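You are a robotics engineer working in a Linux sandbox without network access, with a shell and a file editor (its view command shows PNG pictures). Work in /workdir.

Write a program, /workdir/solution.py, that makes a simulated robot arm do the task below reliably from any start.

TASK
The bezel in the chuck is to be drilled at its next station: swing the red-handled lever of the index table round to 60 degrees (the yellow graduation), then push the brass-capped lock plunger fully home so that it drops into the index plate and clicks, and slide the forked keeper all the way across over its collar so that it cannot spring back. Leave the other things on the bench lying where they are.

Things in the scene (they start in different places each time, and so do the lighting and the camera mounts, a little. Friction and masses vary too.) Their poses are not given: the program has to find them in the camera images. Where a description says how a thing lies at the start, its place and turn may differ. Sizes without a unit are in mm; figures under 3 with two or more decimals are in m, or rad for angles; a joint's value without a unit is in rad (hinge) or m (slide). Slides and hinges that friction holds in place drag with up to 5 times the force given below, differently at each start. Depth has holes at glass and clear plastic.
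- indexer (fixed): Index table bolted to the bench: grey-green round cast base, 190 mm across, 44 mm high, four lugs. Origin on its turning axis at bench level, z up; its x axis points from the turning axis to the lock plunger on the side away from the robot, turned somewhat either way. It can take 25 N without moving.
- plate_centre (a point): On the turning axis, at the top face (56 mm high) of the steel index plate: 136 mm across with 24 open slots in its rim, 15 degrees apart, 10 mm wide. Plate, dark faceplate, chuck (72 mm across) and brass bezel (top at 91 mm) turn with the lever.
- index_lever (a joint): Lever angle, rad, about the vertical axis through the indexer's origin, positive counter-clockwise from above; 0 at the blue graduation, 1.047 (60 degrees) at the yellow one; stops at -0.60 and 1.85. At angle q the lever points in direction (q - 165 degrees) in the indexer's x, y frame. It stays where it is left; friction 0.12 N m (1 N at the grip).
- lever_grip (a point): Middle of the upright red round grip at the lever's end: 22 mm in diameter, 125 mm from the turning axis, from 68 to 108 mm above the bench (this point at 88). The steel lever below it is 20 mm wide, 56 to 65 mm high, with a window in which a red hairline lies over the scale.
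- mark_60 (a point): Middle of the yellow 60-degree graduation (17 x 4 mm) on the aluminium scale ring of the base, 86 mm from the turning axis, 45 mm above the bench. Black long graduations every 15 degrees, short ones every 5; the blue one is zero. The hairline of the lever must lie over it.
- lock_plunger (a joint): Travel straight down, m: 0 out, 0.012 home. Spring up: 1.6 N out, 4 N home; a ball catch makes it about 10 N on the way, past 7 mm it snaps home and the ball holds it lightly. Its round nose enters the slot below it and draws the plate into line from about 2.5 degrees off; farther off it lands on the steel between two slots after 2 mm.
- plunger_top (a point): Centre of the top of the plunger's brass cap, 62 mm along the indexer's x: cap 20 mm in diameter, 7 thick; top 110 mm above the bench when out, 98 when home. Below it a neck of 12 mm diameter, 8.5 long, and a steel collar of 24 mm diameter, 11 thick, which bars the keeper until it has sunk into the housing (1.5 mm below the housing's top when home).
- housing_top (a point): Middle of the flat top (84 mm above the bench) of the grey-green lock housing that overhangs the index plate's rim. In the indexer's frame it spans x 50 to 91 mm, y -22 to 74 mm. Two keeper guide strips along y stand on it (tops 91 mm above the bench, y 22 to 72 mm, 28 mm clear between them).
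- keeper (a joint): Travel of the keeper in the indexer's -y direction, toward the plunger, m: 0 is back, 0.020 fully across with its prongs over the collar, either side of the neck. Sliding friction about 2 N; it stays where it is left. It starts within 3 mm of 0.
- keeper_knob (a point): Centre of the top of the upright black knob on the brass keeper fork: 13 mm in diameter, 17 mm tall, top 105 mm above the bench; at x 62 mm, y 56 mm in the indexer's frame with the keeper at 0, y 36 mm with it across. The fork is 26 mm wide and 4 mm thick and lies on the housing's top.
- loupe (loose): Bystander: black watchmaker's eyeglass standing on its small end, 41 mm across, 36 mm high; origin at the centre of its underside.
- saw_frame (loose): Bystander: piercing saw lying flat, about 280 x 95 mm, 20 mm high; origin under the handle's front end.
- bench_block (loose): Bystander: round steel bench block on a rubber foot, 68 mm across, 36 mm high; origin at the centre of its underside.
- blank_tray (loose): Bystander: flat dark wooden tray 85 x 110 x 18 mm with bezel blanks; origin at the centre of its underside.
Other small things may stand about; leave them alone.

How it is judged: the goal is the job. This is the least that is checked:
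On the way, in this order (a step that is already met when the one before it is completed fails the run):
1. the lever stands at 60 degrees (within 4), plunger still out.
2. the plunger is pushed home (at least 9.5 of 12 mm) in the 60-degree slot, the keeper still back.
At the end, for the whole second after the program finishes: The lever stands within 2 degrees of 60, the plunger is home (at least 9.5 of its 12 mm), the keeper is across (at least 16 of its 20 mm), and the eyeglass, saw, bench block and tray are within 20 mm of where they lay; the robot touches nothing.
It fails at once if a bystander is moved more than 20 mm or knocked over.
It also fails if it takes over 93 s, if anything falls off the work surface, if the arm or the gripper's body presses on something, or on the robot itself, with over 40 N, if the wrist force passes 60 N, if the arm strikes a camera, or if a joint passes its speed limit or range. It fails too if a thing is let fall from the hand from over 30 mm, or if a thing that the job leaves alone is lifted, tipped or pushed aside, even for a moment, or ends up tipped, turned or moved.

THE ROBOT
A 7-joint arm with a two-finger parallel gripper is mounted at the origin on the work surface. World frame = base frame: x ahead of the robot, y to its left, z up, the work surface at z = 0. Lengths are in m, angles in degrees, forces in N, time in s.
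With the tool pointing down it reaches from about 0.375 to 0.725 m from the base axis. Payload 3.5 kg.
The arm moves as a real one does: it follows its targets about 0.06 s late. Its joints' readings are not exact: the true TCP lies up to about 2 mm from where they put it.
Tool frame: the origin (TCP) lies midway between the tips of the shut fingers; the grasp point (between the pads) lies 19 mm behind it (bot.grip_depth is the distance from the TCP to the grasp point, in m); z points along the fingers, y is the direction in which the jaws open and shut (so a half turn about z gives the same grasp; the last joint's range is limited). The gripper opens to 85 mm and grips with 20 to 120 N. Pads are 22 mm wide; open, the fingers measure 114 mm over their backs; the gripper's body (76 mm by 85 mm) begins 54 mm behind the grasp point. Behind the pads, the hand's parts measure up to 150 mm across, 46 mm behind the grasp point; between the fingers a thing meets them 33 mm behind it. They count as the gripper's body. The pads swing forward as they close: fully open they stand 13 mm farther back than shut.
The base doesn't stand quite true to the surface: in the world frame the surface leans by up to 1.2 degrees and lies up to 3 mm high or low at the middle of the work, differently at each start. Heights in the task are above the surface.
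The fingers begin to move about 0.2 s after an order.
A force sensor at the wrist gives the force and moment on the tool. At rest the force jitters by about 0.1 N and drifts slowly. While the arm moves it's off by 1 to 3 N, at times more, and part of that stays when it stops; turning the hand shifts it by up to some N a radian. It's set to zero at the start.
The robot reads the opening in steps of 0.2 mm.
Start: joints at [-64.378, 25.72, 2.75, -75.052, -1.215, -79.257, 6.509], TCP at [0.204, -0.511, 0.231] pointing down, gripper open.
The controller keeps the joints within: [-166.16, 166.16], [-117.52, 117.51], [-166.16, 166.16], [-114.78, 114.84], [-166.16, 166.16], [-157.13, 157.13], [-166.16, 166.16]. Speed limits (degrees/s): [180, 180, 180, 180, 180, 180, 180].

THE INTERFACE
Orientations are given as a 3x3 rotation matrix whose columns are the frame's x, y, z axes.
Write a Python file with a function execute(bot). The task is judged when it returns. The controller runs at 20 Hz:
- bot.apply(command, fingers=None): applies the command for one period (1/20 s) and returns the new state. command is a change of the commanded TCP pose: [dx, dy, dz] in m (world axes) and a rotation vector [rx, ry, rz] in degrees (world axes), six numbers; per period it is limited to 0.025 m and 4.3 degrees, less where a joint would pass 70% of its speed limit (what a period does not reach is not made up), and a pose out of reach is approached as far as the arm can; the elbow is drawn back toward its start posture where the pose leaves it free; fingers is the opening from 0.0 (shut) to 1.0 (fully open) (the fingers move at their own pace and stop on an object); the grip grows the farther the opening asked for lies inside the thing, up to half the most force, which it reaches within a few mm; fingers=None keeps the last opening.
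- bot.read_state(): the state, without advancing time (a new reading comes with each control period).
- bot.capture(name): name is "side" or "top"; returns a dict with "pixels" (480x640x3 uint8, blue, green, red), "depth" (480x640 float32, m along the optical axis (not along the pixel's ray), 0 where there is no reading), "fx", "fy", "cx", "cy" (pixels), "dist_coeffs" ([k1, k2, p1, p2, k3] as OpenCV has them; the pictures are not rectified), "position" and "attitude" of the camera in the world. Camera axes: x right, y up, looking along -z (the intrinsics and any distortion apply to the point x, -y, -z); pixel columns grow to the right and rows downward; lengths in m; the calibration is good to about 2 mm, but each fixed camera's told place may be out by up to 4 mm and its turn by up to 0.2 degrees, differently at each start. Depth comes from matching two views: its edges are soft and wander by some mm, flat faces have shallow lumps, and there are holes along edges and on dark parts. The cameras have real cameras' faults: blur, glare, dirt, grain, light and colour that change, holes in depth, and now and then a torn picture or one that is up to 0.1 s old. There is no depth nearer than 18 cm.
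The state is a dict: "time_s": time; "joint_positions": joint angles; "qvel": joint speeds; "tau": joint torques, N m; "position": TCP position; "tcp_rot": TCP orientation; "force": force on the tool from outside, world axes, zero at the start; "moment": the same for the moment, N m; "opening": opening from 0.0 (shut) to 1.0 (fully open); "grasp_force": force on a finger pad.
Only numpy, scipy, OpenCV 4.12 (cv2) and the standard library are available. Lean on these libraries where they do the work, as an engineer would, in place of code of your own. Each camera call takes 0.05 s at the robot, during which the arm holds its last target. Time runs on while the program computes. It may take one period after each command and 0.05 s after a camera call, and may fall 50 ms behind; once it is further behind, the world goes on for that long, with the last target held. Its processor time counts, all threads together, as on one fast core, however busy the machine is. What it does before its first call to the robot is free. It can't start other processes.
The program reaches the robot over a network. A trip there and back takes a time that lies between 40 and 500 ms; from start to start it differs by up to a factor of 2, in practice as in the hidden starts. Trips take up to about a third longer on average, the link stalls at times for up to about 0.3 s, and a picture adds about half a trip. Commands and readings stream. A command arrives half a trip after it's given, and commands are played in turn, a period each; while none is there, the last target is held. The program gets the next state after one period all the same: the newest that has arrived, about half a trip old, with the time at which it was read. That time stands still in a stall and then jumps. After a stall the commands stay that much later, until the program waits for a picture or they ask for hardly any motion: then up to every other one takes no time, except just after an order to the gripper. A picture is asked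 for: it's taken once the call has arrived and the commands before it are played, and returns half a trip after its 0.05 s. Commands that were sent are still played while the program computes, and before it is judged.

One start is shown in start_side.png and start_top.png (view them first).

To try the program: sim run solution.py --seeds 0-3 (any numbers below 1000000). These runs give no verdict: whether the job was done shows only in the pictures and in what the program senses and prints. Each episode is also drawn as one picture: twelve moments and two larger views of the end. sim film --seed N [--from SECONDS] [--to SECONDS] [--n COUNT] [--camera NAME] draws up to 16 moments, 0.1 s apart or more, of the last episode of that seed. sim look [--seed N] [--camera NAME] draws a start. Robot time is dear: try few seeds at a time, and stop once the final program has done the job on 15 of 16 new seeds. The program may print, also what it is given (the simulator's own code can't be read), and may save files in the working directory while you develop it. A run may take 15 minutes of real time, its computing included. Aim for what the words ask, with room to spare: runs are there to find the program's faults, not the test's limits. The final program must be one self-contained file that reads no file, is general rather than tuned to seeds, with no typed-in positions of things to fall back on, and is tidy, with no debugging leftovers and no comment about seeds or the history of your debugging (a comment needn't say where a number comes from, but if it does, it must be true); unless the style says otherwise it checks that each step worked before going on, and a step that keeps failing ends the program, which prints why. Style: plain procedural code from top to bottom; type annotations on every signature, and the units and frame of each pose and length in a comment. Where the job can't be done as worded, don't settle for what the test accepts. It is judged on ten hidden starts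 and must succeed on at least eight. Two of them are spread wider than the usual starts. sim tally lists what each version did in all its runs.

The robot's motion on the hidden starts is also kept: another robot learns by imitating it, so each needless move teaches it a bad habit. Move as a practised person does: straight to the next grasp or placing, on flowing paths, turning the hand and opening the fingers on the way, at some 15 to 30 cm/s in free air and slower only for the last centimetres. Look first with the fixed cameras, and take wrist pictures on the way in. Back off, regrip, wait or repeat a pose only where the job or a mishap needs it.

View /workdir/start_side.png

View /workdir/start_top.png

```bash
cd /workdir; ls -la; sim --help; sim run --help; sim look --help; sim film --help; nproc; python3 -V
```

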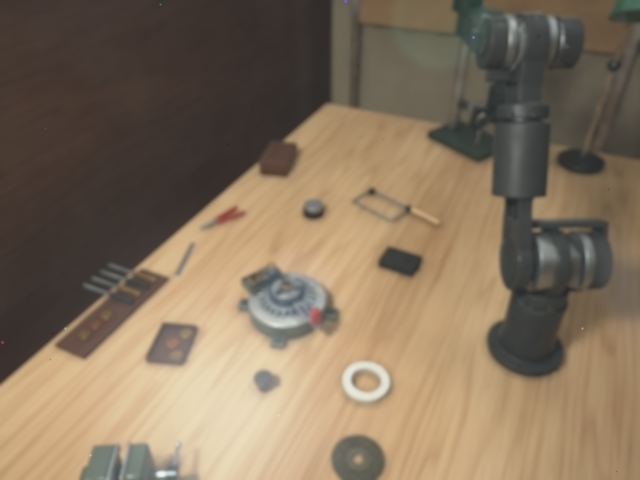

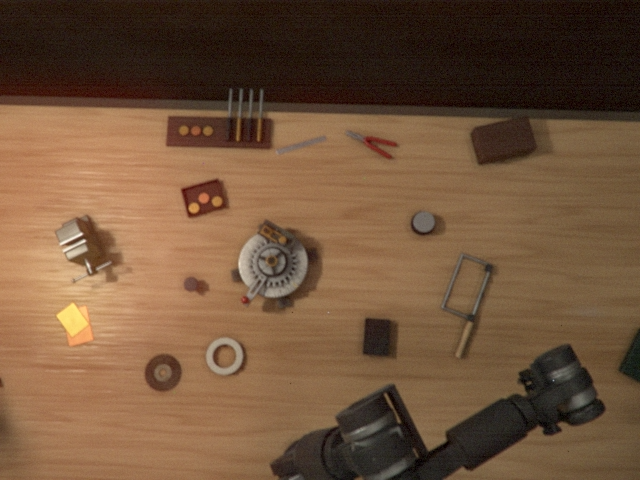

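```text
total 744
drwxr-xr-x  3 agent agent   4096 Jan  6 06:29 .
drwxr-xr-x 23 root  root    4096 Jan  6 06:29 ..
drwxr-xr-x  2 agent agent   4096 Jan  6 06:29 pics
-rw-r--r--  1 agent agent 271636 Jan  1  1970 start_side.png
-rw-r--r--  1 agent agent 472477 Jan  1  1970 start_top.png
usage: sim [-h] {run,look,film,tally} ...

positional arguments:
  {run,look,film,tally}

options:
  -h, --help            show this help message and exit
usage: sim run [-h] [--seeds SEEDS] [--film] program

positional arguments:
  program

options:
  -h, --help     show this help message and exit
  --seeds SEEDS
  --film
usage: sim look [-h] [--seed SEED] [--camera CAMERA]

options:
  -h, --help       show this help message and exit
  --seed SEED
  --camera CAMERA
usage: sim film [-h] [--seed SEED] [--from START] [--to STOP] [--n N]
                [--camera CAMERA]

options:
  -h, --help       show this help message and exit
  --seed SEED
  --from START
  --to STOP
  --n N
  --camera CAMERA
4
Python 3.13.15
```

```bash
cd /workdir; mkdir -p data; cat > grab.py <<'E'
import numpy as np, pickle, time, os
def execute(bot):
    s=bot.read_state()
    out=[]
    for i in range(4):
        for n in ("top","side"):
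            out.append((n,bot.capture(n)))
    s2=bot.read_state()
    k=len(os.listdir('data'))
    pickle.dump((s,out),open('data/g_%d.pkl'%int(abs(out[0][1]['position'][0]*1e7+out[0][1]['position'][1]*1e9)%1e6),'wb'))
    print(s,s2['time_s'],bot.grip_depth,[a for a in dir(bot) if a[0]!='_'])
    for n,c in out[:2]: print(n,{k:v for k,v in c.items() if k not in('pixels','depth')})
E
time sim run grab.py --seeds 0-5; ls -lt data pics
```

```text
seed 0: ran (5.79 s)
  peaks (forces smoothed over 0.04 s; joint_speed as a share of its limit): {'wrist_N': 0.07, 'joint_speed': 0.0}
  printed:
    {'time_s': 0.0, 'joint_positions': array([-64.26484787,  25.72250565,   2.89046617, -75.05602378,
            -1.0067986 , -79.28943898,   6.55783282]), 'qvel': array([ 0.09805892, -0.02031525, -0.03802784,  0.05156561,  0.00106664,
            0.05824887,  0.01109722]), 'tau': array([-1.99281920e-01, -3.99675462e+01, -2.19503564e+00,  1.77217726e+01,
           -1.25563245e+00,  1.63603813e-02,  1.43919667e-02]), 'position': array([ 0.2075081 , -0.50912884,  0.23092416]), 'tcp_rot': array([[ 0.37410946, -0.92737696,  0.00375438],
           [-0.92738382, -0.37410099,  0.00277521],
           [-0.00116915, -0.00451999, -0.9999891 ]]), 'force': array([0., 0., 0.]), 'moment': array([-0.00136158, -0.00088072, -0.00204803]), 'grasp_force': 0.0, 'opening': 1.0012997658079625} 4.2917 0.0187 ['PlanningError', 'apply', 'capture', 'grip_depth', 'read_state']
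    top {'fx': 605.0666666666666, 'fy': 605.0666666666666, 'cx': 336.3, 'cy': 253.76666666666665, 'dist_coeffs': array([-0.0024,  0.    ,  0.    ,  0.    ,  0.    ]), 'position': array([ 0.31151646, -0.06656634,  1.67901434]), 'attitude': array([[-0.00589967,  0.98857808, -0.15059406],
           [-0.9999307 , -0.00736631, -0.00918301],
           [-0.01018744,  0.15052945,  0.98855303]])}
    side {'fx': 536.05, 'fy': 536.05, 'cx': 319.5, 'cy': 239.5, 'dist_coeffs': array([0., 0., 0., 0., 0.]), 'position': array([0.04639212, 0.94018033, 0.93115633]), 'attitude': array([[-0.88641454,  0.28569204, -0.36421054],
           [-0.46278884, -0.53032991,  0.71033561],
           [ 0.00978549,  0.79820439,  0.60230723]])}
seed 1: ran (6.14 s)
  peaks (forces smoothed over 0.04 s; joint_speed as a share of its limit): {'wrist_N': 0.02, 'joint_speed': 0.0}
  printed:
    {'time_s': 0.0, 'joint_positions': array([-64.4930385 ,  25.85678121,   2.89211322, -75.19304996,
            -1.00871229, -79.23204132,   6.56539149]), 'qvel': array([-0.06308659, -0.00933192,  0.0434446 ,  0.04202239,  0.00667555,
            0.05216021,  0.01527341]), 'tau': array([ 3.77767291e-01, -3.24661441e+01, -1.98328275e+00,  1.40242034e+01,
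           -1.18229566e+00,  5.15791187e-03,  1.52802184e-02]), 'position': array([ 0.20519595, -0.50936717,  0.22877217]), 'tcp_rot': array([[ 0.37035971, -0.92888607,  0.00208669],
           [-0.92887556, -0.37034183,  0.00609228],
           [-0.00488624, -0.00419461, -0.99997926]]), 'force': array([0., 0., 0.]), 'moment': array([ 0.00202101, -0.00462398,  0.00136805]), 'grasp_force': 0.0, 'opening': 1.0012997658079625} 4.6583 0.0187 ['PlanningError', 'apply', 'capture', 'grip_depth', 'read_state']
    top {'fx': 605.0666666666666, 'fy': 605.0666666666666, 'cx': 336.3, 'cy': 253.76666666666665, 'dist_coeffs': array([-0.0024,  0.    ,  0.    ,  0.    ,  0.    ]), 'position': array([ 0.32408395, -0.03619264,  1.70288479]), 'attitude': array([[-2.00730525e-02,  9.89902508e-01, -1.40321405e-01],
           [-9.99795660e-01, -2.02097748e-02,  4.50707940e-04],
           [-2.38970707e-03,  1.40301779e-01,  9.90105904e-01]])}
    side {'fx': 536.05, 'fy': 536.05, 'cx': 319.5, 'cy': 239.5, 'dist_coeffs': array([0., 0., 0., 0., 0.]), 'position': array([0.06107064, 0.96604497, 0.93845145]), 'attitude': array([[-0.89883376,  0.26328387, -0.35039902],
           [-0.43828167, -0.54476612,  0.71493989],
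           [-0.00265337,  0.79618558,  0.60504667]])}
seed 2: ran (4.34 s)
  peaks (forces smoothed over 0.04 s; joint_speed as a share of its limit): {'wrist_N': 0.11, 'joint_speed': 0.0}
  printed:
    {'time_s': 0.0, 'joint_positions': array([-64.25845822,  25.72259832,   2.89138577, -75.05615333,
            -1.00844514, -79.31251013,   6.56041374]), 'qvel': array([-0.14420222, -0.0103534 , -0.06230451, -0.02028294, -0.0344578 ,
           -0.01100455,  0.00315478]), 'tau': array([-4.80144084e-01, -3.99038791e+01, -2.08026192e+00,  1.77225220e+01,
           -1.24707004e+00, -9.06873981e-02,  1.39833680e-03]), 'position': array([ 0.20750287, -0.50899391,  0.23092339]), 'tcp_rot': array([[ 0.37419096, -0.92734491,  0.00354137],
           [-0.92735034, -0.37418123,  0.00312242],
           [-0.00157045, -0.00445247, -0.99998885]]), 'force': array([0., 0., 0.]), 'moment': array([ 0.00050899,  0.00265541, -0.00144623]), 'grasp_force': 0.0, 'opening': 1.0012997658079625} 2.9417 0.0187 ['PlanningError', 'apply', 'capture', 'grip_depth', 'read_state']
    top {'fx': 605.0666666666666, 'fy': 605.0666666666666, 'cx': 336.3, 'cy': 253.76666666666665, 'dist_coeffs': array([-0.0024,  0.    ,  0.    ,  0.    ,  0.    ]), 'position': array([ 0.29958952, -0.0437576 ,  1.70082608]), 'attitude': array([[ 0.01475647,  0.98742168, -0.15741881],
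           [-0.99986884,  0.01562315,  0.00426957],
           [ 0.00667524,  0.15733516,  0.9875227 ]])}
    side {'fx': 536.05, 'fy': 536.05, 'cx': 319.5, 'cy': 239.5, 'dist_coeffs': array([0., 0., 0., 0., 0.]), 'position': array([0.03793722, 0.95441938, 0.96443134]), 'attitude': array([[-0.88737092,  0.27678733, -0.36872974],
           [-0.46102318, -0.54225614,  0.7024357 ],
           [-0.00552066,  0.79331397,  0.6087877 ]])}
seed 3: ran (4.38 s)
  peaks (forces smoothed over 0.04 s; joint_speed as a share of its limit): {'wrist_N': 0.19, 'joint_speed': 0.0}
  printed:
    {'time_s': 0.0, 'joint_positions': array([-64.25241646,  25.72252732,   2.88860494, -75.19408409,
            -1.20900469, -79.11437996,   6.57014197]), 'qvel': array([-0.0486462 ,  0.01121278, -0.04808466, -0.04335868, -0.00267671,
           -0.02440139, -0.02463825]), 'tau': array([-9.60629278e-01, -4.04267517e+01, -2.43538716e+00,  1.40072322e+01,
           -1.58828072e+00, -8.03318093e-03,  1.70751739e-02]), 'position': array([ 0.2066837 , -0.50967961,  0.23024356]), 'tcp_rot': array([[ 3.74737343e-01, -9.27130465e-01,  1.01271718e-03],
           [-9.27131009e-01, -3.74736963e-01,  5.49481842e-04],
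           [-1.29938796e-04, -1.14483286e-03, -9.99999336e-01]]), 'force': array([0., 0., 0.]), 'moment': array([-0.00134507, -0.00186989, -0.00285939]), 'grasp_force': 0.0, 'opening': 1.0012997658079625} 2.9583 0.0187 ['PlanningError', 'apply', 'capture', 'grip_depth', 'read_state']
    top {'fx': 605.0666666666666, 'fy': 605.0666666666666, 'cx': 336.3, 'cy': 253.76666666666665, 'dist_coeffs': array([-0.0024,  0.    ,  0.    ,  0.    ,  0.    ]), 'position': array([ 0.28508706, -0.04685801,  1.6962729 ]), 'attitude': array([[ 0.02329318,  0.98810879, -0.15198175],
           [-0.99968238,  0.02155827, -0.01305331],
           [-0.00962162,  0.15223753,  0.9882971 ]])}
    side {'fx': 536.05, 'fy': 536.05, 'cx': 319.5, 'cy': 239.5, 'dist_coeffs': array([0., 0., 0., 0., 0.]), 'position': array([0.00752442, 0.96716128, 0.91003055]), 'attitude': array([[-0.89132867,  0.25169446, -0.37707175],
           [-0.45323048, -0.51441058,  0.72798619],
           [-0.01073961,  0.81977537,  0.5725845 ]])}
seed 4: ran (5.77 s)
  peaks (forces smoothed over 0.04 s; joint_speed as a share of its limit): {'wrist_N': 0.03, 'joint_speed': 0.0}
  printed:
    {'time_s': 0.0, 'joint_positions': array([-64.49237988,  25.72260754,   2.89235296, -75.19375039,
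            -1.00867741, -79.25364381,   6.55943172]), 'qvel': array([-0.00404861, -0.0397128 , -0.01912853,  0.00842864,  0.0375267 ,
           -0.01682687, -0.00346346]), 'tau': array([ 2.88894923e-01, -4.02538602e+01, -2.05269312e+00,  1.40323025e+01,
           -1.20169401e+00, -7.78978273e-01, -1.87118808e-03]), 'position': array([ 0.20516306, -0.50929228,  0.23005132]), 'tcp_rot': array([[ 0.37047551, -0.92883767,  0.00291265],
           [-0.92883759, -0.37046193,  0.00432263],
           [-0.002936  , -0.00430681, -0.99998642]]), 'force': array([0., 0., 0.]), 'moment': array([ 0.00531108, -0.00381464,  0.00570349]), 'grasp_force': 0.0, 'opening': 1.0012997658079625} 4.3083 0.0187 ['PlanningError', 'apply', 'capture', 'grip_depth', 'read_state']
    top {'fx': 605.0666666666666, 'fy': 605.0666666666666, 'cx': 336.3, 'cy': 253.76666666666665, 'dist_coeffs': array([-0.0024,  0.    ,  0.    ,  0.    ,  0.    ]), 'position': array([ 0.31660037, -0.04485006,  1.70919556]), 'attitude': array([[ 0.0131333 ,  0.98911894, -0.14653066],
           [-0.99989901,  0.0121954 , -0.00729728],
           [-0.00543088,  0.1466117 ,  0.98917921]])}
    side {'fx': 536.05, 'fy': 536.05, 'cx': 319.5, 'cy': 239.5, 'dist_coeffs': array([0., 0., 0., 0., 0.]), 'position': array([0.07246648, 0.94191506, 0.95115857]), 'attitude': array([[-0.90246935,  0.27516976, -0.33140711],
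           [-0.43044902, -0.54714766,  0.717874  ],
           [ 0.01620859,  0.79051315,  0.61223055]])}
seed 5: ran (4.91 s)
  peaks (forces smoothed over 0.04 s; joint_speed as a share of its limit): {'wrist_N': 0.12, 'joint_speed': 0.0}
  printed:
    {'time_s': 0.0, 'joint_positions': array([-64.25941431,  25.85574217,   2.89124441, -75.05653304,
            -1.0077165 , -79.40048448,   6.55689445]), 'qvel': array([ 0.12754231, -0.05837785,  0.09355514,  0.02577316,  0.12371322,
           -0.04675803, -0.03254746]), 'tau': array([-3.87491395e-01, -3.21701213e+01, -2.02168031e+00,  1.77333036e+01,
           -1.25477760e+00, -8.63814469e-02,  1.91208622e-02]), 'position': array([ 0.20724256, -0.50852413,  0.22964766]), 'tcp_rot': array([[ 0.37422888, -0.92733461,  0.00180565],
           [-0.92732052, -0.37421039,  0.00657579],
           [-0.00542227, -0.00413526, -0.99997675]]), 'force': array([0., 0., 0.]), 'moment': array([-0.00044885,  0.00120142,  0.00192589]), 'grasp_force': 0.0, 'opening': 1.0012997658079625} 3.4833 0.0187 ['PlanningError', 'apply', 'capture', 'grip_depth', 'read_state']
    top {'fx': 605.0666666666666, 'fy': 605.0666666666666, 'cx': 336.3, 'cy': 253.76666666666665, 'dist_coeffs': array([-0.0024,  0.    ,  0.    ,  0.    ,  0.    ]), 'position': array([ 0.30544336, -0.0546088 ,  1.68966183]), 'attitude': array([[-0.0147541 ,  0.98900662, -0.14713336],
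           [-0.99987393, -0.01545687, -0.00363413],
           [-0.00586839,  0.14706119,  0.98910999]])}
    side {'fx': 536.05, 'fy': 536.05, 'cx': 319.5, 'cy': 239.5, 'dist_coeffs': array([0., 0., 0., 0., 0.]), 'position': array([0.03006257, 0.94568446, 0.95226251]), 'attitude': array([[-0.89677113,  0.24428158, -0.36895536],
           [-0.44151934, -0.54930691,  0.70945232],
           [-0.0293636 ,  0.79911728,  0.60045762]])}
6 run
data:
total 100824
-rw-r--r-- 1 agent agent 17207187 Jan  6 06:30 g_684059.pkl
-rw-r--r-- 1 agent agent 17207187 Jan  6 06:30 g_554368.pkl
-rw-r--r-- 1 agent agent 17207187 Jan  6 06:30 g_951799.pkl
-rw-r--r-- 1 agent agent 17207187 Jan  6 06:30 g_451180.pkl
-rw-r--r-- 1 agent agent 17207187 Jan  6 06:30 g_7136.pkl
-rw-r--r-- 1 agent agent 17207187 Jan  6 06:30 g_761707.pkl

pics:
total 0

real	0m47.746s
user	0m0.039s
sys	0m0.009s
```

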